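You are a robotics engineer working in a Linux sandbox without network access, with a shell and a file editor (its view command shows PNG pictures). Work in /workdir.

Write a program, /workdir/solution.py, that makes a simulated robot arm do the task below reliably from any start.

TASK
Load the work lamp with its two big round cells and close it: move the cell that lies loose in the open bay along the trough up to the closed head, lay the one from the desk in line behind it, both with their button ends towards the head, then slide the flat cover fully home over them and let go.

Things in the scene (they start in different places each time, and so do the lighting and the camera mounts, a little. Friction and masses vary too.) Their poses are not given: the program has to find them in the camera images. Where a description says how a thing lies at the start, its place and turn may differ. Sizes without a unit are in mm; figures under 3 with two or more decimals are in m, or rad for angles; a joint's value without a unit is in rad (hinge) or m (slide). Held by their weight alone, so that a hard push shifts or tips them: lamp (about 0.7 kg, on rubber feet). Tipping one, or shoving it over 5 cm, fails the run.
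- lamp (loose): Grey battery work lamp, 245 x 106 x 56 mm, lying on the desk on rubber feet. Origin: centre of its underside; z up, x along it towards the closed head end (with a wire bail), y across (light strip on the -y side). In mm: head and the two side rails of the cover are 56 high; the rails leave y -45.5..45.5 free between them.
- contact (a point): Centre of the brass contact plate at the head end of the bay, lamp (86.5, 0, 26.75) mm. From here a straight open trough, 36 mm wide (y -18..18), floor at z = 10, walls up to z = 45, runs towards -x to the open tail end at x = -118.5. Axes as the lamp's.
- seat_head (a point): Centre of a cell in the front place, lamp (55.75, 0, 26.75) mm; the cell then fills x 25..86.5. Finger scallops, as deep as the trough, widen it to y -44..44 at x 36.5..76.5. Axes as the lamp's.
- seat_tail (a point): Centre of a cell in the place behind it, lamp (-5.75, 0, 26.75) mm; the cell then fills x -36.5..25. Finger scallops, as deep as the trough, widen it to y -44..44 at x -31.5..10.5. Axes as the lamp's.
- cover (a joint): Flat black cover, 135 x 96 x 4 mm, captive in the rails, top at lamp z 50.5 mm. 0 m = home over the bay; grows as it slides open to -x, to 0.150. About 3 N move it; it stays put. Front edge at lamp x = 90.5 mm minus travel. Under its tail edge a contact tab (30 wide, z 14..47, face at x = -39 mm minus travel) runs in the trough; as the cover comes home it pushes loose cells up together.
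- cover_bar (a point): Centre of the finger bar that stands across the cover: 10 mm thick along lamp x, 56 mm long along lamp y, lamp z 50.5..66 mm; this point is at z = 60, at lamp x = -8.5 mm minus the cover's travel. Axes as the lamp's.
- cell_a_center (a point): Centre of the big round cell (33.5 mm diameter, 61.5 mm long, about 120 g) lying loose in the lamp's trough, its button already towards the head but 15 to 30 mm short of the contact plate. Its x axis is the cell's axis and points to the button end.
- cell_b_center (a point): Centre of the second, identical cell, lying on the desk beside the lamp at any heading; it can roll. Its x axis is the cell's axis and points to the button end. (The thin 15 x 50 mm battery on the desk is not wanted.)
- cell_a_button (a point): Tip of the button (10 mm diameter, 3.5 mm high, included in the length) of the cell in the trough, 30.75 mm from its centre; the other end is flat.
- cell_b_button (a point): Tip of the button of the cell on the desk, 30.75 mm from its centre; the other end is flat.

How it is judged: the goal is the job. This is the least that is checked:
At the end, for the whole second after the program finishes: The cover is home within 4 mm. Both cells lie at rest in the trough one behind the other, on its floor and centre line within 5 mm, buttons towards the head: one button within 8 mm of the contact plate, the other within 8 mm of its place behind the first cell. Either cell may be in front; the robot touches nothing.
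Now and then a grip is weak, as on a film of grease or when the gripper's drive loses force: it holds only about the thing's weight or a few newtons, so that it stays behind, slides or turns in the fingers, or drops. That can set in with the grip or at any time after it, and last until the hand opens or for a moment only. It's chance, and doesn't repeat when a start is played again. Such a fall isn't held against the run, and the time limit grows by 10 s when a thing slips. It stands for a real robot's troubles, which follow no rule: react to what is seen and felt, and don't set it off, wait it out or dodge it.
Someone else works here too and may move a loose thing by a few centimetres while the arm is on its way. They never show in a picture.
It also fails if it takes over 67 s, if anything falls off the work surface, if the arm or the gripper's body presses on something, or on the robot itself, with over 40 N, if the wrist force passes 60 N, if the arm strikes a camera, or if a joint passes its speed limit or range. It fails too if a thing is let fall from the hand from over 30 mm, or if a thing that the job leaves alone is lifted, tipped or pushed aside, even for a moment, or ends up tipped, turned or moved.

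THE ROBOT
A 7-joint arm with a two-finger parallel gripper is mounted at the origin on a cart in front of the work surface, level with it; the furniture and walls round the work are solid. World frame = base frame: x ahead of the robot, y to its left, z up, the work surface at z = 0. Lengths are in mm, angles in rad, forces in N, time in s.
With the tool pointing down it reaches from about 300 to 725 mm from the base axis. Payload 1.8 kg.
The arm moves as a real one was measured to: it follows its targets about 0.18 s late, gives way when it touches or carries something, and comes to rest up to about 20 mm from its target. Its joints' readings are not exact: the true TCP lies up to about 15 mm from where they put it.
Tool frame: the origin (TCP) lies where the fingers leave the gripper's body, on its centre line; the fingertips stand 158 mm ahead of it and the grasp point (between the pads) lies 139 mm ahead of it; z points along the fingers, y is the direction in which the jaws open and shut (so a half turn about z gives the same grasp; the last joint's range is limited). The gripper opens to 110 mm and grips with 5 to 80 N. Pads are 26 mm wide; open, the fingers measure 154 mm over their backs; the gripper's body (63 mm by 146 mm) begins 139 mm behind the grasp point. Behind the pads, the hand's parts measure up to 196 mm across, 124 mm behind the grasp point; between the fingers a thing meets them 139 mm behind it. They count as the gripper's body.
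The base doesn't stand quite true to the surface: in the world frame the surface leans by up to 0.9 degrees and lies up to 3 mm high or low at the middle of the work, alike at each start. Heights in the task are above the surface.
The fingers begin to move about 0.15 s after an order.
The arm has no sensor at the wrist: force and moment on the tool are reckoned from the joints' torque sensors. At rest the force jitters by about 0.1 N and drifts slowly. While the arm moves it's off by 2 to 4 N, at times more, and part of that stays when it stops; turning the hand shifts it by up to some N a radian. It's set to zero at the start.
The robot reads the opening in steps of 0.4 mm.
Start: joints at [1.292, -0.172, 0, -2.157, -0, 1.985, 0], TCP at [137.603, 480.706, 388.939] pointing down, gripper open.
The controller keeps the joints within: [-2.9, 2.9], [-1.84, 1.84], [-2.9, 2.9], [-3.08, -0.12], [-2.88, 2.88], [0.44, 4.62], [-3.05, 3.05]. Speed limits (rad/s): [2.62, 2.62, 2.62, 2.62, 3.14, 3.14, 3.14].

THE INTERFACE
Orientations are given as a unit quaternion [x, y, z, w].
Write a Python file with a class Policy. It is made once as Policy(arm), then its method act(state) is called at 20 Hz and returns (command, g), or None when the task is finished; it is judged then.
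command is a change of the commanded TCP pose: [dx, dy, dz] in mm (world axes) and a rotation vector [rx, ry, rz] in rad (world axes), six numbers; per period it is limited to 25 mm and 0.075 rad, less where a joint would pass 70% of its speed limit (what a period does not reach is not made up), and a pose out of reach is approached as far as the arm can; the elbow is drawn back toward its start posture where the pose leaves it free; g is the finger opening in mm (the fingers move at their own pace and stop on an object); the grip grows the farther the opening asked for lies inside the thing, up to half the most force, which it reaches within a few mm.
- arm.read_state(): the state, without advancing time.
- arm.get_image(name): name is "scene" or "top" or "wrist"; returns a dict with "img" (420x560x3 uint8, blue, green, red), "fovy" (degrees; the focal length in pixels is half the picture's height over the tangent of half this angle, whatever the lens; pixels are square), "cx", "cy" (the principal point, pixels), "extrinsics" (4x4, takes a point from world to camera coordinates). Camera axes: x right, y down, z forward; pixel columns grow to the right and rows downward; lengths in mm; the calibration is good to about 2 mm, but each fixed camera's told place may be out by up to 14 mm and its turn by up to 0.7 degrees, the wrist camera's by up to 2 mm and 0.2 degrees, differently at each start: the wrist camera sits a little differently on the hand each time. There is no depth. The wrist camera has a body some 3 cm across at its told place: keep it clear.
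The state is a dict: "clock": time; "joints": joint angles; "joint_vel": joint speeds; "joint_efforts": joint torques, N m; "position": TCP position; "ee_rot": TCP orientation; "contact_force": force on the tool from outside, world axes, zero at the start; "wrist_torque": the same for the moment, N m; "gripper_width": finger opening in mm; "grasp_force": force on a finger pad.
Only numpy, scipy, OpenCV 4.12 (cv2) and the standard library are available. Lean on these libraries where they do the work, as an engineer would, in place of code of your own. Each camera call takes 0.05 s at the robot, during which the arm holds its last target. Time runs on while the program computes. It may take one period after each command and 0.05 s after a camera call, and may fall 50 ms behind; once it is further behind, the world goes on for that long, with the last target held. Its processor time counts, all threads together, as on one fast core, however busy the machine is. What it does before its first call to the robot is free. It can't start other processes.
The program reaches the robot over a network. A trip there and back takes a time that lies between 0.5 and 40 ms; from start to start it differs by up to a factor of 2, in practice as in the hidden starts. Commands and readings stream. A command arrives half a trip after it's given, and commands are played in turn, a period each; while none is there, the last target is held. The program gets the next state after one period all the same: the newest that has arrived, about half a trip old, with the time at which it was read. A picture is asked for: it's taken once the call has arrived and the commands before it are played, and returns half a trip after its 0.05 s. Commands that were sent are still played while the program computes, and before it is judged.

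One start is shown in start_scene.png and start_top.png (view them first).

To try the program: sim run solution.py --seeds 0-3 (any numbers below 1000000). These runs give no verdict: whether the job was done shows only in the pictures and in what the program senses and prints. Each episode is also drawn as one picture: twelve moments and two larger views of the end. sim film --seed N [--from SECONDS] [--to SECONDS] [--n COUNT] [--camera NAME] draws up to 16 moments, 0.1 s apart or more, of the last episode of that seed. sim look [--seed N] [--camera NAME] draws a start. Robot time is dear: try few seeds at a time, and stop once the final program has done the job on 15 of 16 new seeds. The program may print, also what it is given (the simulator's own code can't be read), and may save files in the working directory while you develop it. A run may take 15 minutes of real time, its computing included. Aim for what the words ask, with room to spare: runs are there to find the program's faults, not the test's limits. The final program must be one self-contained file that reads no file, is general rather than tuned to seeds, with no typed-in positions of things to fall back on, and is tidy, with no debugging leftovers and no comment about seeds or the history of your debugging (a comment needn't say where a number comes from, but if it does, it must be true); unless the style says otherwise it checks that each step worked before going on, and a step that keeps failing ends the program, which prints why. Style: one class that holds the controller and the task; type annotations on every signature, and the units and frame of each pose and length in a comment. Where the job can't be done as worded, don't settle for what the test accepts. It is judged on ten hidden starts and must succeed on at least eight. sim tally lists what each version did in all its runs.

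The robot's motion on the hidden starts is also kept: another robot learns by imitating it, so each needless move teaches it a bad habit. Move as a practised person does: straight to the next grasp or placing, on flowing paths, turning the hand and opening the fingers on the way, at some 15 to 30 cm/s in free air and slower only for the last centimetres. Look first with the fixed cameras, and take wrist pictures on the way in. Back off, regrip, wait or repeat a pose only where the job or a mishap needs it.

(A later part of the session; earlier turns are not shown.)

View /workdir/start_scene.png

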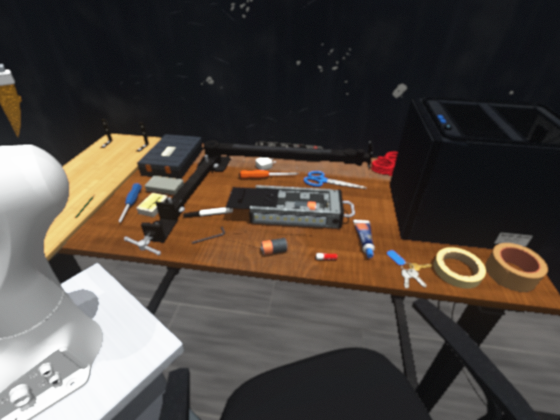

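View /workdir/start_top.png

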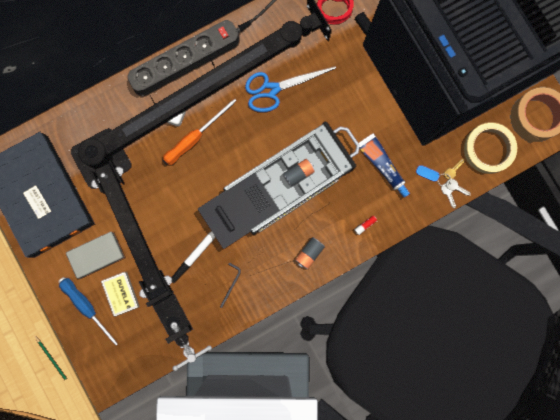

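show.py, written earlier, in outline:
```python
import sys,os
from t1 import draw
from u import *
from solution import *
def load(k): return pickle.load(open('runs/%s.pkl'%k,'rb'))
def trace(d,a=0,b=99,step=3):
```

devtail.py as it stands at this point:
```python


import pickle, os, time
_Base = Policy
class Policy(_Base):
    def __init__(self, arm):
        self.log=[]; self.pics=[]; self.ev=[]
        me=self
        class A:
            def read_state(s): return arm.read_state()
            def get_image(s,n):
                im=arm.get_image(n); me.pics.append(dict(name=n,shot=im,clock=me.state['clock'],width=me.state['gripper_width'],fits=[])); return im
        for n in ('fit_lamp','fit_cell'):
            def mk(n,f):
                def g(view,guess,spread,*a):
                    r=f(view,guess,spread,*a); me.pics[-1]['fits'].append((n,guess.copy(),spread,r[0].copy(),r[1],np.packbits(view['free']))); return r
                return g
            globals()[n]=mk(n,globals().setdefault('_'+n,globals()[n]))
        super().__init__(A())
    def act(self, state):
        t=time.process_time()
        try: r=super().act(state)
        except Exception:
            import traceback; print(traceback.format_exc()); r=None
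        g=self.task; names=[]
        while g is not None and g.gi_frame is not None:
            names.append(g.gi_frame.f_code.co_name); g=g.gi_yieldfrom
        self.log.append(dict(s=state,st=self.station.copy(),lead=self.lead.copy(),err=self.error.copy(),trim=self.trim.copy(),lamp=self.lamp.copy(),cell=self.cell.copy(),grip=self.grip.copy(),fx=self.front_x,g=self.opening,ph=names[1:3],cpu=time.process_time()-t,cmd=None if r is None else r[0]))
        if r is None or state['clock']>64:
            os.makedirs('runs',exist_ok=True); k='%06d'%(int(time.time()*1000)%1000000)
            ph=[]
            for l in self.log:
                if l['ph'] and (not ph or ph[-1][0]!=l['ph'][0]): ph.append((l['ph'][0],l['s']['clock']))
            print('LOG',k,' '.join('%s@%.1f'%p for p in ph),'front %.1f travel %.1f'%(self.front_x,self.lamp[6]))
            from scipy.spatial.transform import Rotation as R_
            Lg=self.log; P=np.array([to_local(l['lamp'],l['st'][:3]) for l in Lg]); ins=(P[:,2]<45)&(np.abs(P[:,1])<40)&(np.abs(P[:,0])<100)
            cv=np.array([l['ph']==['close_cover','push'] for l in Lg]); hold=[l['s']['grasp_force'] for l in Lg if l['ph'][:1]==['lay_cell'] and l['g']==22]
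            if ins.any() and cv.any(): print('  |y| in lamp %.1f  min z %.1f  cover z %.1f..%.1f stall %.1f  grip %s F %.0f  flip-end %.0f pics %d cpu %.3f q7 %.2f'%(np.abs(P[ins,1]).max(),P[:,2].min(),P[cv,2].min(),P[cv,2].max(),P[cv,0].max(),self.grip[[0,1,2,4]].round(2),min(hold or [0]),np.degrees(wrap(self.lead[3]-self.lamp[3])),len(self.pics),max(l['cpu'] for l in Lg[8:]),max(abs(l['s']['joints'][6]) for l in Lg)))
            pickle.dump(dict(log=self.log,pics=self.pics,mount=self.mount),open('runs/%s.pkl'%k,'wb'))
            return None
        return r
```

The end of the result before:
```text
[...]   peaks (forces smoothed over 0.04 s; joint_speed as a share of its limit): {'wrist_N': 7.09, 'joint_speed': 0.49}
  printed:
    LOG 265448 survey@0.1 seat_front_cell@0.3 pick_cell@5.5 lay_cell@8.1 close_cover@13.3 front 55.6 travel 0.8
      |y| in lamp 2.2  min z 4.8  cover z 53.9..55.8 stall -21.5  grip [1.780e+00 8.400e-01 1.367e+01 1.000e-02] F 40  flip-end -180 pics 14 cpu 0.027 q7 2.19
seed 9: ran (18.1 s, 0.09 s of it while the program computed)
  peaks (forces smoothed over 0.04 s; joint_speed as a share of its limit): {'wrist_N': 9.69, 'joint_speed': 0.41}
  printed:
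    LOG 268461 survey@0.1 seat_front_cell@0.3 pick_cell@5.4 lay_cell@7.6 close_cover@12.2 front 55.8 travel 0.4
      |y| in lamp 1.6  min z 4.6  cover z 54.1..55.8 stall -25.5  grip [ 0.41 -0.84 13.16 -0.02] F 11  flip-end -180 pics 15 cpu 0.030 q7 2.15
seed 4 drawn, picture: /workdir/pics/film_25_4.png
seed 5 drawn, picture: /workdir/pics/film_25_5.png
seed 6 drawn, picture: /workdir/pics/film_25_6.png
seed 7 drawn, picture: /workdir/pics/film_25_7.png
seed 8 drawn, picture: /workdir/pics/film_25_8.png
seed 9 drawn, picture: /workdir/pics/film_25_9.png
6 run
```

```bash
cd /workdir; python3 show.py 268461 tTf 10.5 19 | cut -c1-170 | awk 'NR%2==1 || /L\[/'; python3 show.py 234753 tT 7.9 8.8 | cut -c1-170; cp m.png z.png; cat > sp.py <<'E'
from show import *
ks=sys.argv[1:];W,H=1900,300;im=np.full((H*len(ks),W,3),255,np.uint8)
for j,k in enumerate(ks):
    d=load(k);L=d['log'];t=np.array([l['s']['clock'] for l in L]);P=np.array([l['st'] for l in L]);V=np.diff(P,axis=0)/np.maximum(np.diff(t),.01)[:,None];tm=(t[1:]+t[:-1])/2
    for p in d['pics']: cv2.line(im,(int(p['clock']*95),H*j+H-15),(int(p['clock']*95),H*j+H),(0,160,0),2)
    for y in (0,100,200,300): cv2.line(im,(0,int(H*j+H-5-y*.7)),(W,int(H*j+H-5-y*.7)),(210,210,210))
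    for tt,y,c in ((tm,np.linalg.norm(V[:,:3],axis=1),(0,0,255)),(tm,np.abs(V[:,3])*100,(255,0,0)),(t,P[:,2],(0,0,0))):
        cv2.polylines(im,[np.c_[tt*95,H*j+H-5-y*.7].astype(np.int32)],False,c,1,cv2.LINE_AA)
cv2.imwrite('m.png',im)
E
python3 sp.py 230860 233106 235747 265448
```

View /workdir/z.png

View /workdir/m.png

```text
10.54 lay_cell/close_in          [-13.3  -3.6  51. ] -179.7 e [3.4 2.8 1.2] tr [1.2 0.8 5.1] F [-2.9  0.4 -3.4] w 29.1 40
10.64 lay_cell/close_in          [-12.8  -2.8  50.1] -179.7 e [3.  2.  1.5] tr [1.7 1.1 5.3] F [-2.8  0.1 -3.2] w 29.1 40
10.74 lay_cell/lower             [-11.8  -2.1  50.3] -179.7 e [2.  1.4 1.4] tr [2.1 1.4 5.5] F [-2.6  0.1 -2.5] w 29.1 40
10.93 lay_cell/lower             [-9.5 -2.7 50.4] -179.9 e [-0.   1.9  1.3] tr [2.1 1.6 5.7] F [-2.8  0.5 -2.5] w 29.1 40
11.03 lay_cell/lower             [-9.1 -2.8 50.1] -180.0 e [-0.5  2.  -0.1] tr [2.  1.8 5.7] F [-2.8  0.5 -1.8] w 29.1 40
11.12 lay_cell/lower             [-9.  -1.9 45.8]  180.0 e [-0.6  1.1 -1.8] tr [2.  1.9 5.6] F [-2.5 -0.6 -0.8] w 29.1 40
11.22 lay_cell/lower             [-9.7 -1.3 37. ]  180.0 e [-0.   0.5 -1.9] tr [1.9 2.  5.3] F [-1.6  0.3 -1.4] w 29.1 40
11.32 lay_cell/lower             [-10.8  -1.4  27.1]  180.0 e [ 0.8  0.5 -0.5] tr [2.  2.1 5.2] F [-2.   1.7 -2.1] w 29.1 40
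11.43 lay_cell/lower             [-11.3  -1.6  18.8]  180.0 e [1.2 0.7 1.2] tr [2.2 2.2 5.3] F [-1.3  0.6 -2.4] w 29.1 40
11.53 lay_cell/wait              [-11.   -1.1  16.3]  180.0 e [ 0.8  0.3 -0.6] tr [2.4 2.3 5.4] F [-1.8 -0.2 -1.1] w 29.1 40
11.62 lay_cell/wait              [-10.5  -0.7  16.3]  180.0 e [ 0.3 -0.1 -2.5] tr [2.4 2.2 5.1] F [-1.6 -0.1 -1.4] w 29.1 40
11.72 lay_cell/wait              [-10.   -0.7  16.3]  180.0 e [-0.2 -0.2 -2.8] tr [2.4 2.2 4.6] F [-1.3 -0.3 -2. ] w 39.3 0
11.82 lay_cell/wait              [-9.3 -0.6 16.2]  180.0 e [-0.9 -0.3 -2.7] tr [2.3 2.2 4.2] F [-2.  -0.6 -1.9] w 42.7 0
11.93 lay_cell/wait              [-9.1 -0.5 16.1]  180.0 e [-1.1 -0.3 -2.3] tr [2.2 2.1 3.9] F [-1.3 -0.8 -2.2] w 43.1 0
12.03 lay_cell/wait              [-8.6  0.1 17.6]  180.0 e [-1.5 -1.  -0.8] tr [2.1 2.1 3.8] F [-0.9 -0.6 -3.9] w 43.1 0
12.21 close_cover/close_in       [-8.4  0.  33.8]  179.7 e [-1.1 -1.2  2.5] tr [2. 2. 4.] F [-2.4  1.1 -2. ] w 43.1 0
12.31 close_cover/close_in       [-8.   0.3 45.6]  179.6 e [-1.4 -1.4  3.7] tr [1.9 1.9 4.2] F [-2.6  0.3 -2.6] w 43.1 0
12.41 close_cover/close_in       [-8.9 -0.1 59.5]  179.7 e [-0.7 -1.   2.8] tr [1.8 1.9 4.4] F [-0.8 -0.8 -1.4] w 43.1 0
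12.51 close_cover/close_in       [-16.2   1.1  74.3] -179.9 e [ 0.6 -2.  -0.3] tr [1.8 1.8 4.4] F [ 2.  -1.  -1.9] w 43.1 0
12.61 close_cover/close_in       [-33.7   3.6  87. ] -179.8 e [ 0.5 -4.3 -3.4] tr [1.9 1.7 4.3] F [-1.3  0.5 -1. ] w 43.1 0
12.71 close_cover/close_in       [-59.9   4.   94. ] -179.9 e [ 1.4 -4.5 -4.1] tr [1.9 1.6 4.2] F [-1.7  1.   0.4] w 43.1 0
12.81 close_cover/close_in       [-89.1   1.9  95.5] -179.9 e [ 4.  -2.3 -3. ] tr [2.  1.5 4.1] F [-2.2 -1.6 -1.1] w 43.1 0
12.91 close_cover/close_in       [-117.3    0.6   94.6] -179.9 e [ 5.3 -0.8 -1.7] tr [2.1 1.5 4.1] F [-1.4 -0.4 -0.6] w 43.1 0
13.01 close_cover/close_in       [-143.9    0.2   93.5] -179.9 e [ 4.9 -0.2 -0.4] tr [2.4 1.5 4. ] F [-1.9 -0.5 -2.6] w 43.1 0
13.19 close_cover/lower          [-176.3   -2.1   85.1] -179.6 e [ 0.7 -0.   1.2] tr [2.6 1.5 4.2] F [-2.3 -0.5 -1.4] w 43.1 0
13.29 close_cover/lower          [-179.5   -4.    79. ] -179.6 e [-0.5  1.9 -1. ] tr [2.5 1.7 4.2] F [-0.7 -1.4 -3.1] w 43.1 0
13.39 close_cover/lower          [-179.7   -4.3   76.2] -179.7 e [-0.4  2.2 -2.9] tr [2.5 2.  3.8] F [-2.4 -1.7 -1.3] w 33.6 0
13.49 close_cover/lower          [-179.8   -2.6   73.1] -179.8 e [-0.3  1.1 -2.3] tr [2.4 2.2 3.5] F [-2.  -0.  -1.1] w 30.2 0
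13.59 close_cover/lower          [-180.2   -0.9   66.8]  180.0 e [ 0.4  0.5 -0.8] tr [2.4 2.3 3.3] F [-2.6 -0.4 -2.3] w 30.2 0
13.69 close_cover/lower          [-180.3   -0.4   60. ]  179.9 e [0.6 0.4 0.5] tr [2.5 2.3 3.3] F [-2.   1.  -2.1] w 29.9 0
13.79 close_cover/push           [-180.    -0.5   55.5]  179.9 e [0.3 0.5 1.3] tr [2.6 2.4 3.5] F [-1.3 -0.1 -2.6] w 29.9 0
13.89 close_cover/push           [-179.6   -0.7   54.1]  179.9 e [-0.1  0.7  1.5] tr [2.6 2.5 3.8] F [-1.5  0.  -2.6] w 29.9 0
13.99 close_cover/push           [-179.2   -0.8   54.1]  179.9 e [-0.4  0.8  1.4] tr [2.6 2.6 4. ] F [-1.4  0.3 -1.9] w 29.9 0
14.09 close_cover/push           [-177.6   -1.    54.2]  179.8 e [-0.7  1.   1.3] tr [2.5 2.7 4.1] F [-2.   0.1 -2.4] w 29.9 0
14.19 close_cover/push           [-172.5   -0.7   55.5]  179.7 e [-1.8  0.7  0. ] tr [2.4 2.8 4.2] F [-5.6  1.4 -3.3] w 29.9 2
14.29 close_cover/push           [-165.    -0.8   55.5]  179.8 e [-1.6  0.8 -0. ] tr [2.2 2.8 4.2] F [-5.2  1.1 -3.8] w 29.9 1
14.39 close_cover/push           [-153.9   -0.8   55.2]  179.9 e [-1.6  0.8  0.3] tr [2.1 2.9 4.2] F [-4.3 -1.2 -1.9] w 29.9 2
14.49 close_cover/push           [-140.9   -1.    55.3]  179.9 e [-1.8  1.   0.2] tr [2.  3.  4.2] F [-4.4 -1.  -2.1] w 29.9 2
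14.59 close_cover/push           [-127.4   -1.1   55.2]  179.8 e [-2.2  1.1  0.3] tr [1.8 3.  4.2] F [-5.4 -0.8 -1.3] w 29.9 2
14.69 close_cover/push           [-113.9   -1.3   55.1]  179.8 e [-2.7  1.3  0.4] tr [1.6 3.1 4.2] F [-4.6 -0.8 -0.1] w 29.9 2
14.79 close_cover/push           [-100.8   -1.4   55.1]  179.8 e [-2.9  1.4  0.4] tr [1.4 3.2 4.3] F [-6.9 -1.7 -2.3] w 29.9 1
14.89 close_cover/push           [-88.1  -1.6  55.1]  179.8 e [-2.5  1.6  0.4] tr [1.2 3.3 4.3] F [-6.8 -0.4 -1.3] w 29.9 1
14.99 close_cover/push           [-75.6  -1.8  55. ]  179.8 e [-2.1  1.8  0.5] tr [1.1 3.5 4.3] F [-5.3 -1.7 -1. ] w 29.9 1
15.09 close_cover/push           [-63.   -1.9  55. ]  179.8 e [-1.7  1.9  0.5] tr [0.9 3.6 4.4] F [-7.2 -0.1 -2.2] w 29.9 1
15.19 close_cover/push           [-50.6  -2.1  55. ]  179.8 e [-1.3  2.1  0.5] tr [0.7 3.9 4.4] F [-4.8 -1.8 -0.3] w 29.9 1
15.29 close_cover/push           [-40.4  -2.2  54.9]  179.8 e [-1.1  2.2  0.6] tr [0.6 4.2 4.5] F [-4.7 -1.4 -3.5] w 29.9 1
15.39 close_cover/push           [-33.9  -2.3  54.9]  179.8 e [-1.6  2.3  0.6] tr [0.4 4.6 4.6] F [-5.  -1.9 -2.2] w 29.9 1
15.49 close_cover/push           [-30.1  -2.3  54.9]  179.9 e [-1.8  2.3  0.6] tr [0.1 4.9 4.7] F [-4.4 -2.1 -1.6] w 29.9 1
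15.59 close_cover/push           [-27.3  -2.3  54.9]  179.9 e [-1.3  2.3  0.6] tr [-0.1  5.2  4.8] F [-4.3 -1.5 -1.8] w 29.9 1
15.69 close_cover/push           [-25.5  -2.3  54.9]  179.9 e [0.2 2.3 0.6] tr [-0.2  5.6  4.9] F [-5.5 -1.  -1.3] w 29.9 2
15.79 close_cover/push           [-25.5  -2.3  54.9]  179.9 e [3.2 2.3 0.6] tr [0.2 6.  5. ] F [-6.4 -1.  -1. ] w 29.9 2
15.89 close_cover/wait           [-25.1  -2.   54.9]  180.0 e [4.6 2.  0.6] tr [0.9 6.3 5.1] F [-6.1 -0.5 -1.3] w 29.9 2
15.99 close_cover/wait           [-24.9  -1.9  54.9]  180.0 e [4.9 1.9 0.6] tr [1.6 6.6 5.2] F [-5.6 -0.6 -1.3] w 29.9 2
16.09 close_cover/wait           [-25.3  -1.5  55.1] -180.0 e [4.5 1.5 1.2] tr [2.  6.7 5.2] F [-3.2 -0.6 -2.6] w 29.9 1
16.19 close_cover/wait           [-26.    1.4  59.6] -179.8 e [ 1.3 -1.4  1.3] tr [2.1 6.7 5.3] F [-2.6  0.5 -3.1] w 29.9 0
16.29 close_cover/wait           [-27.9   4.4  72.1] -179.6 e [-2.1 -4.4  0.4] tr [2.  6.5 5.3] F [-2.9 -0.5 -2.3] w 29.9 0
16.39 close_cover/wait           [-30.7   4.6  90.5] -179.7 e [-2.5 -4.6 -0.8] tr [1.9 6.3 5.3] F [-0.9  0.4 -1.7] w 29.9 0
16.49 close_cover/wait           [-32.8   4.6 111.4] -179.8 e [-2.  -4.6 -2.5] tr [1.8 5.9 5.1] F [-1.6 -0.9 -1.9] w 32.9 0
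16.59 close_cover/wait           [-34.3   4.9 129.9] -179.8 e [-2.  -4.9 -3.1] tr [1.5 5.2 4.7] F [-1.4  0.6 -1.2] w 65.4 0
16.77                            [-38.8   5.1 138.5] -179.7 e [-2.1 -4.7 -2. ] tr [1.3 4.8 4.6] F [-1.8 -0.4 -0.8] w 89.6 0
10.79  C[-10.9  -1.4  63.6][ 0. -0.] 0.88 L[615.4 -25.6   1.2 145.1][-57.3  -0.5   0. ] 0.96
12.07  L[615.5 -24.9   1.  145.2][-57.3  -0.5   0.3] 0.99 C[-9.1 -0.3 27.8][ 0. -1.] 0.94
13.06  L[616.6 -24.3   0.3 145.2][-57.5  -0.    0.2] 0.84
16.64  L[617.  -28.3   3.2   0.4][-57.7  -0.2  -0.2] 0.86
 7.93 pick_cell/reach_cell       [ -54.7 -135.6   17.1]  -77.3 e [-0.1  1.6  1.5] tr [-0.5  2.2  2.3] F [-1.5 -5.6 -0.2] w 52.2 0
 7.98 pick_cell/reach_cell       [ -54.2 -135.4   13.9]  -77.4 e [-0.7  1.4  1.3] tr [-0.6  2.3  2.4] F [-0.7 -4.4  0.9] w 52.2 0
 8.03 pick_cell/reach_cell       [ -53.8 -135.2   11.1]  -77.4 e [-1.2  1.3  1.1] tr [-0.7  2.4  2.5] F [ 0.2 -4.5  0.3] w 52.2 0
 8.08 pick_cell/reach_cell       [ -53.7 -135.1    8.7]  -77.5 e [-1.5  1.3  1. ] tr [-0.8  2.5  2.6] F [-0.6 -4.3 -0.7] w 52.2 0
 8.13 pick_cell/wait             [ -53.8 -135.     6.8]  -77.5 e [-1.6  1.3  0.9] tr [-0.9  2.6  2.7] F [-0.5 -6.  -0.8] w 52.2 0
 8.18 pick_cell/wait             [ -54.1 -135.     5.6]  -77.4 e [-1.5  1.3  0.9] tr [-1.   2.7  2.7] F [-0.1 -5.8 -1.2] w 52.2 0
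 8.23 pick_cell/wait             [ -54.5 -135.     5.1]  -77.4 e [-1.1  1.4  0.9] tr [-1.1  2.8  2.8] F [ 0.6 -6.  -1.2] w 52.2 0
 8.28 pick_cell/wait             [ -54.9 -134.9    4.9]  -77.4 e [-0.7  1.3  0.9] tr [-1.2  2.9  2.9] F [ 0.8 -5.9 -1.2] w 52.2 0
 8.33 pick_cell/wait             [ -55.3 -134.7    4.9]  -77.3 e [-0.3  1.1  0.9] tr [-1.2  3.   2.9] F [ 1.  -5.9 -0.3] w 51.4 0
 8.38 pick_cell/wait             [ -55.7 -134.4    4.9]  -77.3 e [0.  0.8 0.9] tr [-1.2  3.1  3. ] F [ 1.1 -5.2 -0.2] w 40.4 0
 8.43 lay_cell/photograph        [ -56.5 -133.8    4.9]  -77.3 e [0.8 0.2 0.9] tr [-1.1  3.1  3.1] F [ 0.3 -5.6 -0.7] w 30.6 40
 8.57 lay_cell/close_in          [ -56.5 -133.8    4.9]  -77.3 e [0.9 0.2 0.9] tr [-1.1  3.1  3.1] F [ 1.3 -5.7  0.2] w 30.6 40
 8.62 lay_cell/close_in          [ -56.5 -133.8    4.9]  -77.3 e [0.8 0.2 1.1] tr [-1.   3.1  3.2] F [ 1.2 -5.7  0.1] w 30.2 22
 8.68 lay_cell/close_in          [ -56.4 -133.7    5.1]  -77.3 e [0.7 0.1 1.6] tr [-1.   3.1  3.3] F [ 0.8 -6.2 -1.6] w 31.4 8
 8.72 lay_cell/close_in          [ -56.  -133.     6.3]  -77.3 e [ 0.3 -0.7  2.3] tr [-1.   3.1  3.3] F [ 0.6 -4.7 -2.2] w 31.8 7
 8.78 lay_cell/close_in          [ -55.7 -132.2    9.1]  -77.4 e [ 0.  -1.4  3. ] tr [-1.   3.1  3.4] F [ 1.2 -4.9 -1.9] w 29.1 40
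cpu [0.017, 0.018, 0.018, 0.019, 0.026, 0.029, 0.034, 0.159]
```

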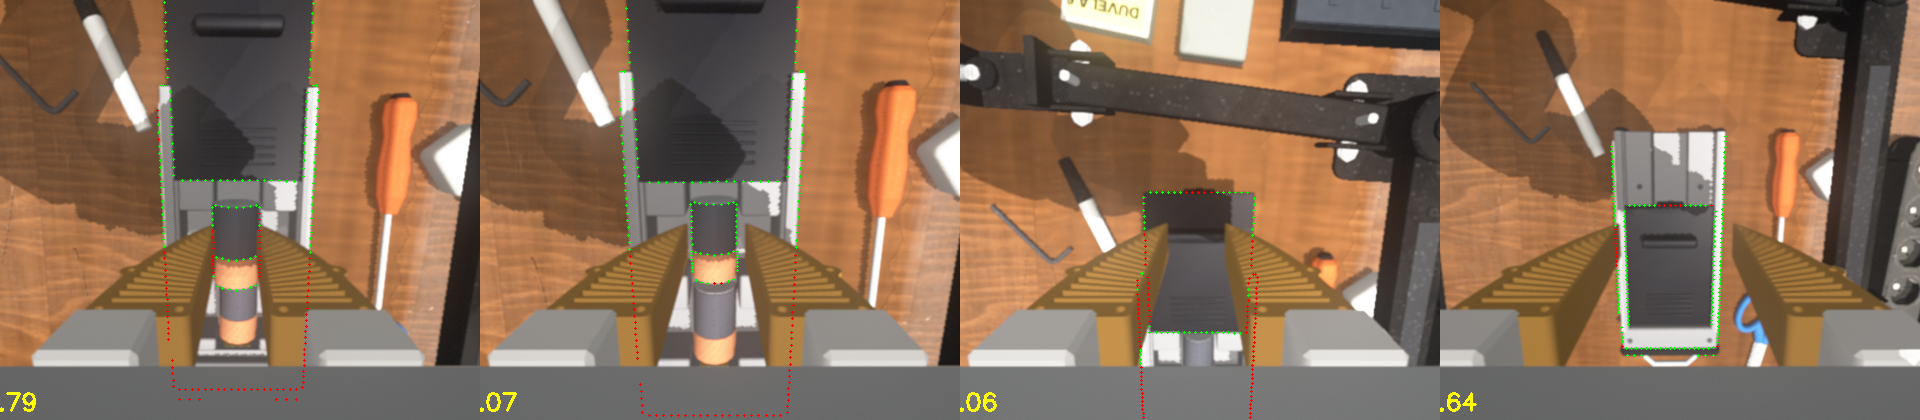

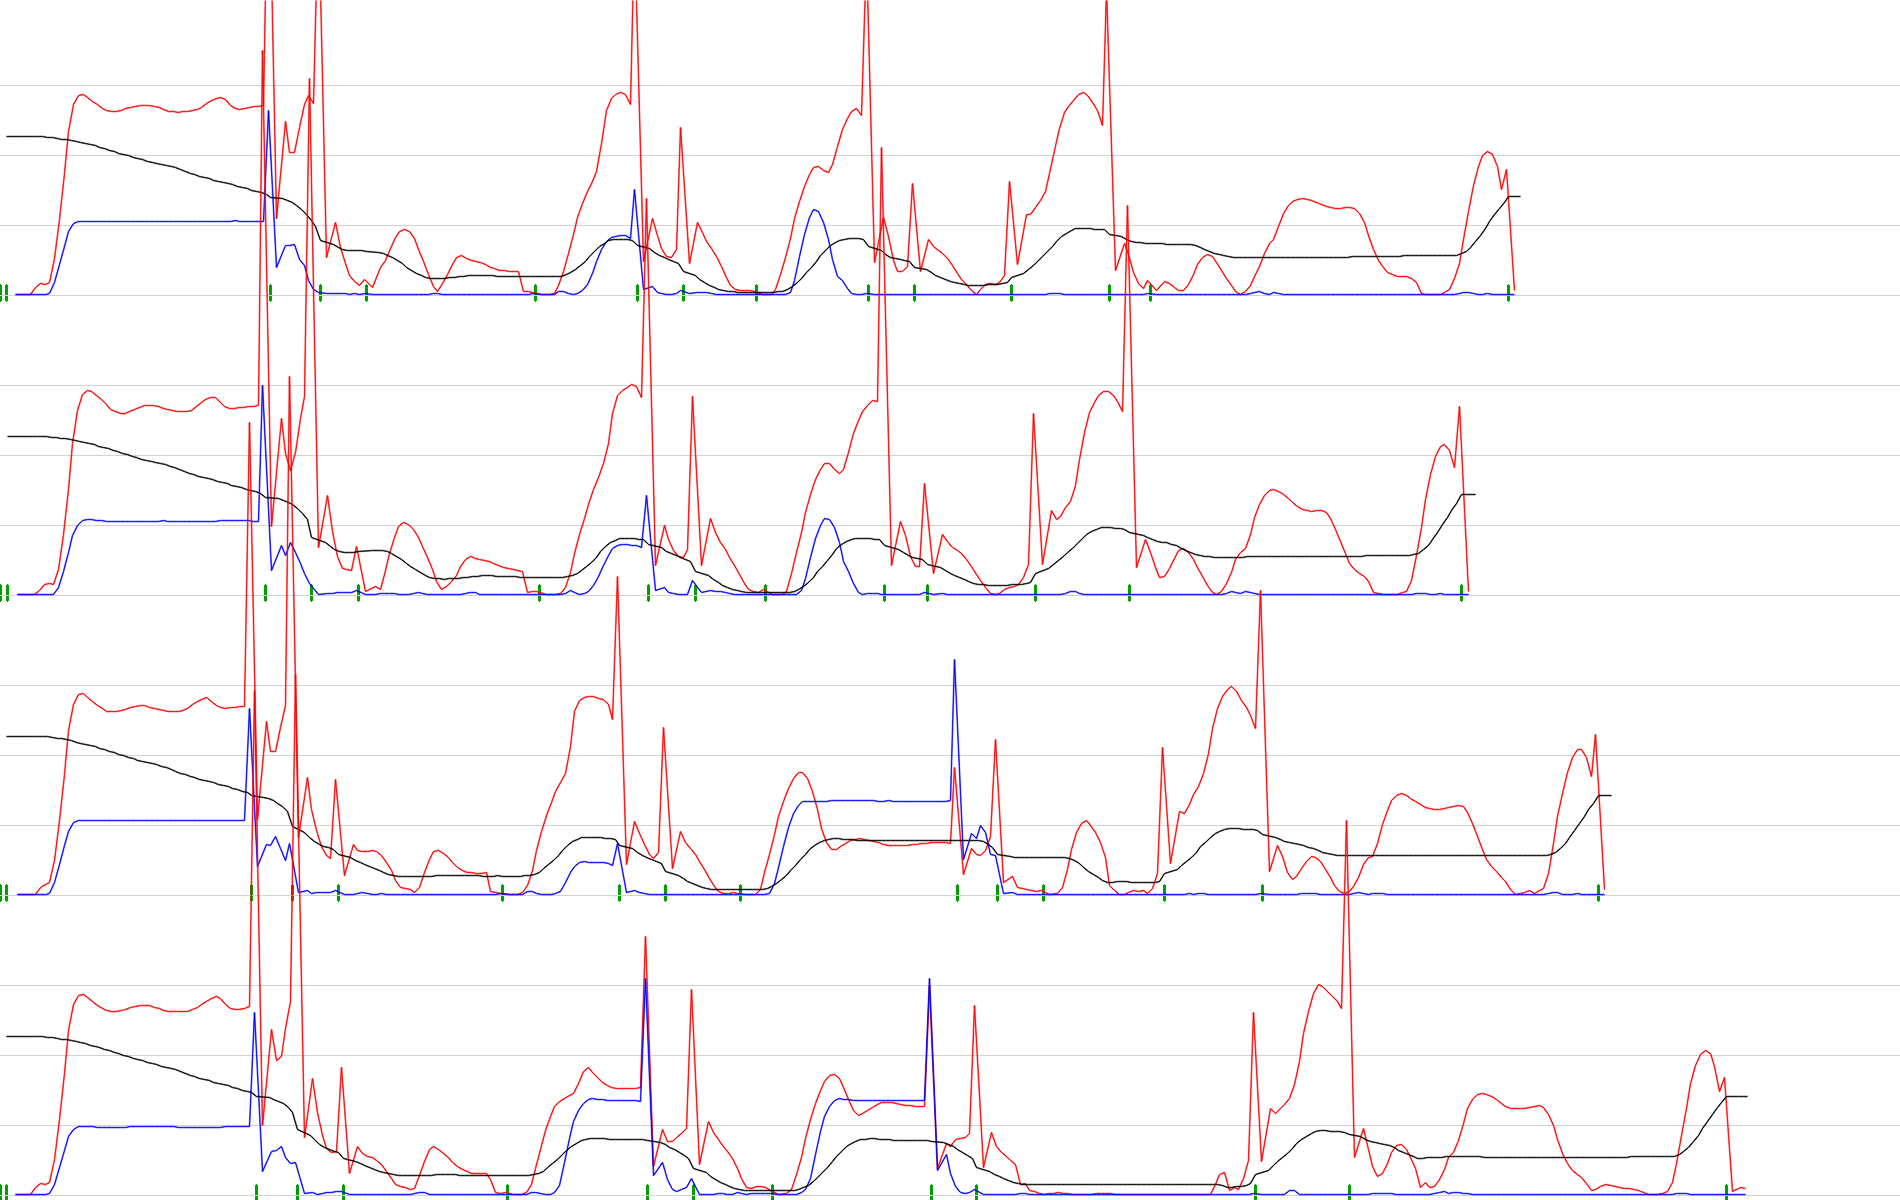

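```bash
cd /workdir; sed -i 's/self.log.append(dict(s=state,/self.log.append(dict(s=self.state,/' devtail.py; python3 - <<'E'
from show import *
for k in ('235747','268461','234753','265448','233106'):
    L=[l for l in load(k)['log'] if l['g']==22];print(k,' '.join('%.1f/%.0f'%(l['s']['gripper_width'],l['s']['grasp_force']) for l in L[:24]))
E
python3 show.py 265448 tf 10 13.5 | cut -c1-150;  python3 show.py 230860 tTf 2.6 4.6 | cut -c1-150; python3 show.py 235747 tTf 9.7 11.6 | cut -c1-150
```

```text
235747 52.2/0 52.2/0 52.2/0 52.2/0 49.1/0 35.2/1 30.6/40 30.6/40 31.0/11 31.4/8 31.8/8 29.1/40 29.1/40 29.1/40 29.1/40 29.1/40 29.1/40 29.1/40 29.1/40 29.1/40 29.1/40 29.1/40 29.1/40 29.1/40
268461 52.2/0 52.2/0 52.2/0 52.2/0 49.1/0 35.2/2 30.6/40 30.6/40 30.6/40 30.6/40 30.6/40 30.6/40 30.6/40 30.6/40 30.6/40 30.6/40 30.6/40 30.6/40 30.6/40 30.6/40 30.6/40 30.6/40 30.6/40 30.6/40
234753 52.2/0 52.2/0 52.2/0 52.2/0 51.4/0 40.4/0 30.6/40 30.6/40 30.2/22 31.4/8 31.8/7 29.1/40 29.1/40 29.1/40 29.1/40 29.1/40 29.1/40 29.1/40 29.1/40 29.1/40 29.1/40 29.1/40 29.1/40 29.1/40
265448 52.2/0 52.2/0 52.2/0 52.2/0 49.1/0 35.2/0 30.6/40 30.6/40 30.6/40 30.6/40 30.6/40 30.6/40 30.6/40 30.6/40 30.6/40 30.6/40 30.6/40 30.6/40 30.6/40 30.6/40 30.6/40 30.6/40 30.6/40 30.6/40
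233106 52.2/0 52.2/0 52.2/0 52.2/0 51.4/0 40.4/0 30.6/40 30.6/40 30.6/40 30.6/40 30.6/40 30.6/40 30.6/40 30.6/40 30.6/40 30.6/40 30.6/40 30.6/40 30.6/40 30.6/40 30.6/40 30.6/40 30.6/40 30.6/40
10.13 lay_cell/lower             [-14.2  -1.4  60.1]  179.2 e [ 2.5  3.1 -0.6] tr [0.7 0.  4. ] F [ 2.   2.5 -1.6] w 30.6 40
10.28 lay_cell/lower             [-12.1   0.7  38.3]  179.6 e [1.5 0.6 2.5] tr [1.  0.3 4.1] F [3.7 4.9 0.6] w 30.6 40
10.52 lay_cell/lower             [-10.3  -0.9  26.4]  179.6 e [1.4 1.2 2.3] tr [1.3 0.5 4.6] F [ 3.4  4.3 -1. ] w 30.6 40
10.67 lay_cell/lower             [-9.3 -0.9 18.2]  179.7 e [0.7 1.2 0.9] tr [1.5 0.8 4.9] F [ 2.7  4.8 -0.2] w 30.6 40
10.82 lay_cell/lower             [-9.2  0.  15.6]  179.9 e [ 0.4  0.7 -1.8] tr [1.7 1.1 4.8] F [ 3.4  5.3 -1.4] w 30.6 40
10.97 lay_cell/lower             [-9.5  0.6 15.5]  179.9 e [ 0.6  0.2 -2.4] tr [1.8 1.1 4.2] F [ 3.9  4.6 -0.3] w 30.6 40
11.12 lay_cell/lower             [-9.3  0.7 15.4]  179.9 e [ 0.4  0.1 -2.3] tr [1.9 1.2 3.7] F [3.1 4.8 0.6] w 30.6 40
11.27 lay_cell/lower             [-9.   0.9 15.4]  179.9 e [ 0.1 -0.1 -2.3] tr [2.  1.2 3.1] F [2.4 5.  0.5] w 30.6 40
11.42 lay_cell/lower             [-8.9  0.9 15.4]  179.9 e [ 0.1 -0.1 -2.3] tr [2.  1.2 2.5] F [2.3 4.8 0.9] w 30.6 40
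11.57 lay_cell/lower             [-8.8  1.  15.4]  179.9 e [-0.1 -0.1 -2.3] tr [2.  1.1 2. ] F [2.8 4.9 0.9] w 30.6 40
11.72 lay_cell/lower             [-8.4  1.1 15.4]  179.9 e [-0.4 -0.3 -2.3] tr [1.9 1.1 1.4] F [2.7 4.9 1.3] w 30.6 40
11.87 lay_cell/lower             [-8.4  1.1 15.3]  180.0 e [-0.5 -0.3 -2.3] tr [1.8 1.  0.9] F [2.7 4.6 1.7] w 30.6 40
12.02 lay_cell/lower             [-8.4  1.1 15.3]  179.9 e [-0.5 -0.3 -2.3] tr [1.7 1.  0.3] F [2.9 4.3 1.9] w 30.6 40
12.17 lay_cell/lower             [-8.4  1.1 15.3]  179.9 e [-0.5 -0.3 -2.3] tr [ 1.5  0.9 -0.2] F [2.8 3.8 2.1] w 30.6 40
12.32 lay_cell/lower             [-8.3  1.1 15.3]  179.9 e [-0.5 -0.3 -2.3] tr [ 1.4  0.8 -0.8] F [2.7 4.  2.7] w 30.6 40
12.47 lay_cell/lower             [-8.3  1.2 15.3]  180.0 e [-0.6 -0.3 -2.2] tr [ 1.3  0.7 -1.3] F [2.8 3.8 4.1] w 30.6 40
12.62 lay_cell/wait              [-8.3  1.2 15.3]  180.0 e [-0.5 -0.3 -2.2] tr [ 1.1  0.7 -1.8] F [3.  3.5 4.5] w 30.6 40
12.77 lay_cell/wait              [-8.3  1.2 15.3]  180.0 e [-0.5 -0.4 -2.2] tr [ 1.   0.6 -2.4] F [3.7 5.  0.1] w 33.6 0
12.92 lay_cell/wait              [-8.3  0.7 11.5]  179.9 e [-0.6  0.1  1.6] tr [ 0.9  0.6 -2.4] F [0.8 5.  5.7] w 42.7 4
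13.07 lay_cell/wait              [-8.   1.1 12.4] -180.0 e [-0.8 -0.3  1.8] tr [ 0.8  0.5 -2.1] F [ 2.2  4.  -2. ] w 43.1 1
13.22 lay_cell/photograph        [-8.2  0.4 29. ]  180.0 e [-0.4  0.4  6.6] tr [ 0.7  0.5 -1.6] F [ 2.5  5.9 -3.7] w 43.1 0
13.45 close_cover/close_in       [-7.4  1.2 46.7]  179.9 e [-0.5 -0.4  7.5] tr [ 0.6  0.5 -0.7] F [ 2.4  5.6 -0.8] w 43.1 0
10.28  C[-13.7  -0.4  59.3][-1.  1.] 0.96 L[592.7 -41.1   0.  147. ][-57.1  -0.7   0.1] 0.89
13.22  L[592.6 -40.5   0.7 147.1][-57.1  -0.6   0.3] 0.92 C[-8.5  0.2 27.3][-0. -0.] 0.96
cpu [0.018, 0.021, 0.022, 0.022, 0.027, 0.041, 0.044, 0.116]
 2.60 seat_front_cell/close_in   [-184.6  -82.1  151.8]   32.2 e [-3.3 -0.2  0.7] tr [-1.3 -0.6  0.6] F [-6.3  5.5  1.3] w 110.4 0
 2.65 seat_front_cell/close_in   [-172.7  -76.4  150. ]   29.2 e [-3.2 -0.   0.7] tr [-1.4 -0.6  0.6] F [-6.   5.7  1.2] w 110.4 0
 2.70 seat_front_cell/close_in   [-160.7  -70.6  148.1]   26.2 e [-3.2  0.1  0.6] tr [-1.4 -0.6  0.6] F [-7.5  6.2  0.2] w 110.4 0
 2.75 seat_front_cell/close_in   [-148.6  -64.8  146.2]   23.2 e [-3.2  0.2  0.6] tr [-1.4 -0.6  0.6] F [-5.7  6.8 -0.1] w 110.4 0
 2.80 seat_front_cell/close_in   [-136.6  -59.   144.4]   20.1 e [-3.3  0.3  0.5] tr [-1.5 -0.6  0.6] F [-5.8  7.7  0.8] w 110.4 0
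 2.85 seat_front_cell/close_in   [-106.4  -44.2  139.8]   12.6 e [-3.5  0.1  0.3] tr [-1.5 -0.6  0.6] F [-5.8  6.7 -0.5] w 110.4 0
 2.98 seat_front_cell/close_in   [-94.4 -38.1 137.8]    9.7 e [-3.5 -0.1  0.4] tr [-1.6 -0.6  0.6] F [-4.5  8.7  0.5] w 110.4 0
 3.02 seat_front_cell/close_in   [-83.3 -32.9 135.5]    7.7 e [-2.7  0.5  0.4] tr [-1.6 -0.6  0.6] F [-3.6  5.8  2.6] w 110.4 0
 3.08 seat_front_cell/close_in   [-89.6 -42.  131.6]    5.3 e [0.  1.9 0.3] tr [-1.6 -0.6  0.6] F [-5.8  7.8  1.2] w 110.4 0
 3.12 seat_front_cell/close_in   [-81.5 -37.5 127.4]    3.2 e [ 2.6  2.6 -0.2] tr [-1.5 -0.5  0.6] F [-6.7  7.2  2.7] w 107.4 0
 3.17 seat_front_cell/close_in   [-72.5 -32.3 121.4]    1.7 e [ 3.5  2.2 -0.6] tr [-1.5 -0.5  0.6] F [-5.6  8.2  1. ] w 93.4 0
 3.23 seat_front_cell/close_in   [-62.4 -27.5 113.6]    0.5 e [ 2.3  1.7 -1. ] tr [-1.4 -0.5  0.6] F [-4.6  9.3  1. ] w 74.8 0
 3.27 seat_front_cell/close_in   [-52.2 -23.3 104.6]   -0.1 e [ 0.1  1.6 -1.3] tr [-1.4 -0.4  0.6] F [-4.9  8.8  2.3] w 54.8 0
 3.33 seat_front_cell/close_in   [-42.7 -19.7  95.5]   -0.3 e [-2.2  1.7 -1.2] tr [-1.5 -0.3  0.5] F [-3.5  9.6  2.4] w 34.0 0
 3.38 seat_front_cell/close_in   [-24.8 -11.5  75.2]   -0.2 e [-5.7  2.6  1.1] tr [-1.9 -0.2  0.6] F [-3.8  8.7 -0.5] w 14.0 0
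 3.51 seat_front_cell/close_in   [-23.1  -7.4  71.3]   -0.2 e [-5.6  2.7  2.2] tr [-2.3  0.   0.7] F [-3.9  9.1 -0.5] w 0.8 0
 3.56 seat_front_cell/close_in   [-20.6  -5.1  67.3]   -0.2 e [-5.  3.  3.] tr [-2.7  0.3  1. ] F [-4.1  8.8 -0.6] w 0.4 0
 3.61 seat_front_cell/close_in   [-19.6  -3.2  64.7]   -0.1 e [-4.   2.8  3.5] tr [-3.1  0.5  1.3] F [-4.   9.5 -0.3] w 0.4 0
 3.66 seat_front_cell/lower      [-19.8  -1.5  63.2]   -0.1 e [-2.6  2.1  3.7] tr [-3.3  0.7  1.6] F [-5.6 10.2 -0.8] w 0.4 0
 3.71 seat_front_cell/lower      [-20.5  -0.4  62.6]   -0.0 e [-1.3  1.4  3.8] tr [-3.4  0.8  1.8] F [-5.2  7.9 -0.8] w 0.4 0
 3.76 seat_front_cell/lower      [-21.3   0.1  62.4]    0.0 e [-0.2  0.9  3.6] tr [-3.4  0.8  2.1] F [-6.2  7.7  0.3] w 0.4 0
 3.81 seat_front_cell/lower      [-21.6   0.7  62.3]    0.1 e [0.5 0.1 3.5] tr [-3.3  0.9  2.4] F [-5.9  7.7  0.5] w 0.4 0
 3.86 seat_front_cell/lower      [-21.5   1.1  61.3]    0.1 e [ 1.3 -1.   2.1] tr [-3.3  0.8  2.5] F [-6.   7.8  0.6] w 0.4 0
 3.98 seat_front_cell/lower      [-21.3   1.3  60.8]    0.0 e [ 1.2 -1.   1.1] tr [-3.2  0.8  2.5] F [-5.8  8.4  1.3] w 0.4 0
 4.03 seat_front_cell/lower      [-21.2   0.8  58.9]   -0.0 e [ 1.1 -0.5 -0.4] tr [-3.1  0.7  2.5] F [-5.7  8.2  0.7] w 0.4 0
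 4.08 seat_front_cell/lower      [-20.9   0.3  56.4]   -0.1 e [ 0.8 -0.  -2.1] tr [-3.1  0.7  2.4] F [-4.5  7.1  1.4] w 0.4 0
 4.13 seat_front_cell/lower      [-20.5   0.1  53.1]   -0.1 e [ 0.4  0.2 -3.3] tr [-3.1  0.7  2.2] F [-4.1  8.5  2.2] w 0.4 0
 4.18 seat_front_cell/lower      [-20.4  -0.1  49. ]   -0.1 e [ 0.2  0.4 -3.7] tr [-3.1  0.8  1.9] F [-3.7  6.5  1.2] w 0.4 0
 4.23 seat_front_cell/lower      [-20.4  -0.3  44.5]   -0.1 e [ 0.2  0.6 -3.2] tr [-3.1  0.8  1.7] F [-3.8  8.4  0.9] w 0.4 0
 4.28 seat_front_cell/lower      [-20.6  -0.5  39.8]   -0.1 e [ 0.3  0.7 -2.1] tr [-3.   0.9  1.6] F [-3.8  7.4 -0.1] w 0.4 0
 4.33 seat_front_cell/lower      [-20.8  -0.6  35.3]   -0.1 e [ 0.5  0.8 -0.8] tr [-3.   0.9  1.5] F [-3.5  8.2  0.2] w 0.4 0
 4.38 seat_front_cell/lower      [-20.9  -0.7  31.3]   -0.1 e [0.6 0.8 0.5] tr [-2.9  1.   1.5] F [-4.2  7.7 -0.3] w 0.4 0
 4.43 seat_front_cell/push       [-21.   -0.7  28. ]   -0.1 e [0.6 0.8 1.6] tr [-2.9  1.   1.7] F [-5.4  8.7 -0. ] w 0.4 0
 4.48 seat_front_cell/push       [-21.1  -0.7  25.6]   -0.0 e [0.7 0.8 2.5] tr [-2.8  1.1  1.9] F [-4.5  7.7 -0.8] w 0.4 0
 4.53 seat_front_cell/push       [-21.3  -0.9  24.2]   -0.0 e [0.8 0.9 3. ] tr [-2.8  1.2  2.1] F [-4.7  8.1 -0.9] w 0.4 0
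 4.58 seat_front_cell/push       [-21.4  -1.1  23.6]    0.0 e [1.  1.1 3.2] tr [-2.7  1.3  2.3] F [-5.3  8.  -0.4] w 0.4 0
 2.85  L[598.8 -75.1   2.2 141.5][-77.5   0.1   0. ] 0.07 L[615.2 -91.7   2.5 142.8][-75.5  -1.1  -0.1] 0.97 C[31.3 -0.3 27.7][ 1. -0.] 0.82
 3.38  L[614.4 -93.3   0.8 142.8][-75.3  -0.5  -0.1] 1.00 C[31.5 -0.3 26.5][0. 0.] 0.86
 3.86  L[614.2 -93.4  -0.  142.8][-75.3  -0.5  -0. ] 0.97 C[31.3 -0.1 26.1][0. 0.] 0.86
cpu [0.018, 0.019, 0.02, 0.023, 0.026, 0.039, 0.04, 0.117]
 9.72 lay_cell/close_in          [-20.6 -47.8  77.1]  130.0 e [ 0.3 -0.7  0.9] tr [-1.9  0.1  3.6] F [-0.4 -0.8 -2.1] w 29.1 40
 9.78 lay_cell/close_in          [-20.4 -44.1  77. ]  133.8 e [ 0.8 -0.7  1. ] tr [-1.8  0.1  3.6] F [ 0.4 -1.8 -0.7] w 29.1 40
 9.82 lay_cell/close_in          [-20.2 -40.4  77. ]  137.7 e [ 1.3 -0.8  1. ] tr [-1.8  0.1  3.7] F [-0.  -1.6 -0.1] w 29.1 40
 9.88 lay_cell/close_in          [-20.  -36.6  76.9]  141.5 e [ 1.9 -0.9  1.1] tr [-1.8  0.1  3.7] F [-1.6 -2.  -0.2] w 29.1 40
 9.93 lay_cell/close_in          [-19.8 -32.9  76.9]  145.3 e [ 2.4 -1.1  1.1] tr [-1.7  0.   3.7] F [-2.4 -2.2 -1.2] w 29.1 40
 9.97 lay_cell/close_in          [-19.5 -29.1  76.8]  149.2 e [ 2.8 -1.1  1.2] tr [-1.7  0.   3.7] F [-2.7 -1.2 -1. ] w 29.1 40
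10.03 lay_cell/close_in          [-19.  -25.5  76.8]  153.0 e [ 3.  -1.2  1.2] tr [-1.6  0.   3.7] F [-1.9 -1.2 -1.4] w 29.1 40
10.07 lay_cell/close_in          [-17.  -16.6  76.8]  162.7 e [ 2.9 -0.9  1.2] tr [-1.6 -0.   3.8] F [-3.1 -2.   0.5] w 29.1 40
10.20 lay_cell/close_in          [-17.5 -13.9  77.2]  166.2 e [ 2.8 -0.8  1.2] tr [-1.4 -0.   3.8] F [-0.6 -2.5  0.3] w 29.1 40
10.25 lay_cell/close_in          [-16.8 -10.7  77. ]  168.7 e [ 2.8 -0.4  1.3] tr [-1.3 -0.   3.9] F [-0.5 -1.9 -0.9] w 29.1 40
10.30 lay_cell/close_in          [-15.8  -8.   76.4]  171.0 e [2.5 0.3 1.4] tr [-1.2 -0.   4. ] F [-1.5 -3.3  0.8] w 29.1 40
10.35 lay_cell/close_in          [-15.1  -5.9  74.6]  173.9 e [2.4 1.  1.6] tr [-1.1  0.   4. ] F [-1.5 -4.   1.5] w 29.1 40
10.40 lay_cell/close_in          [-15.1  -5.1  71.6]  176.4 e [2.8 2.2 1.7] tr [-0.9  0.1  4.1] F [-1.9 -5.   1.3] w 29.1 40
10.45 lay_cell/close_in          [-15.1  -5.   67.4]  178.1 e [3.1 3.2 1.5] tr [-0.7  0.4  4.2] F [-2.6 -3.6  0.3] w 29.1 40
10.50 lay_cell/close_in          [-13.3  -4.1  56.5]  179.7 e [2.9 3.5 0.4] tr [-0.5  0.7  4.3] F [-2.5 -3.2  0. ] w 29.1 40
10.63 lay_cell/close_in          [-12.5  -4.   54. ]  179.8 e [2.9 3.2 0.4] tr [-0.2  0.9  4.3] F [-2.5 -4.7  0.3] w 29.1 40
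10.68 lay_cell/close_in          [-12.2  -3.6  52.8]  179.9 e [2.8 2.9 0.5] tr [-0.   1.1  4.3] F [-2.8 -5.5  0.1] w 29.1 40
10.73 lay_cell/close_in          [-12.   -3.2  52.4]  179.9 e [2.8 2.6 0.6] tr [0.2 1.4 4.4] F [-3.3 -5.5  1.2] w 29.1 40
10.78 lay_cell/close_in          [-11.9  -2.8  52.3]  179.9 e [2.7 2.2 0.6] tr [0.4 1.5 4.4] F [-2.8 -6.1  0.8] w 29.1 40
10.83 lay_cell/close_in          [-11.7  -2.5  52.3]  179.9 e [2.5 1.9 0.5] tr [0.6 1.7 4.5] F [-2.6 -5.4  0.7] w 29.1 40
10.88 lay_cell/close_in          [-11.6  -2.2  52.4]  179.9 e [2.3 1.6 0.5] tr [0.8 1.8 4.5] F [-2.7 -5.5  0.5] w 29.1 40
10.93 lay_cell/lower             [-11.5  -1.9  52.5]  179.9 e [2.1 1.5 0.4] tr [1.  1.9 4.5] F [-2.5 -5.9  0.4] w 29.1 40
10.98 lay_cell/lower             [-11.4  -1.6  52.5]  179.9 e [1.6 1.4 0.3] tr [1.1 2.  4.6] F [-2.5 -6.1  0.1] w 29.1 40
11.11 lay_cell/lower             [-11.2  -1.6  53. ]  179.9 e [1.5 1.4 0.2] tr [1.2 2.1 4.6] F [-2.4 -6.1  0.2] w 29.1 40
11.16 lay_cell/lower             [-11.1  -1.6  53. ]  179.9 e [ 1.4  1.4 -0.2] tr [1.3 2.2 4.6] F [-2.4 -5.9  0.2] w 29.1 40
11.21 lay_cell/lower             [-10.9  -1.5  52.5]  179.9 e [ 1.2  1.2 -0.8] tr [1.3 2.3 4.5] F [-1.9 -5.3  1.3] w 29.1 40
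11.26 lay_cell/lower             [-10.7  -0.9  50.8]  179.9 e [ 1.   0.6 -1.3] tr [1.4 2.3 4.4] F [-1.9 -4.1  1.6] w 29.1 40
11.31 lay_cell/lower             [-10.5  -0.2  47.6]  179.8 e [ 0.7 -0.1 -1.5] tr [1.4 2.3 4.4] F [-2.  -4.4  1.1] w 29.1 40
11.36 lay_cell/lower             [-10.4   0.3  43.2]  179.8 e [ 0.5 -0.6 -1.4] tr [1.4 2.3 4.3] F [-0.9 -4.9  1.6] w 29.1 40
11.41 lay_cell/lower             [-10.4   0.5  38.1]  179.8 e [ 0.4 -0.8 -0.9] tr [1.5 2.2 4.2] F [-0.7 -4.7  1.6] w 29.1 40
11.46 lay_cell/lower             [-10.6  -0.1  32.8]  179.9 e [ 0.5 -0.2 -0.2] tr [1.5 2.2 4.2] F [-2.3 -3.2  0.5] w 29.1 40
11.51 lay_cell/lower             [-10.7  -0.5  27.9]  179.9 e [0.4 0.1 0.7] tr [1.5 2.2 4.3] F [-1.8 -3.3 -0.2] w 29.1 40
11.56 lay_cell/lower             [-10.8  -0.7  23.4]  179.9 e [0.5 0.4 1.5] tr [1.6 2.2 4.4] F [-1.9 -3.6 -1.4] w 29.1 40
10.07  C[-19.3 -20.3  88.9][-21.   3.] 0.96 L[614.8  -4.1   1.4 147.9][-67.7  -1.    0.3] 0.99
10.50  C[-13.8  -4.5  72.4][-1.  2.] 0.92 L[615.1  -3.6   1.6 148. ][-67.7  -0.8   0.4] 0.90
10.98  C[-11.2  -1.4  64.8][0. 1.] 0.92 L[615.2  -3.3   1.2 148.1][-67.6  -0.7   0.5] 1.00
cpu [0.016, 0.017, 0.019, 0.025, 0.032, 0.033, 0.044, 0.161]
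```

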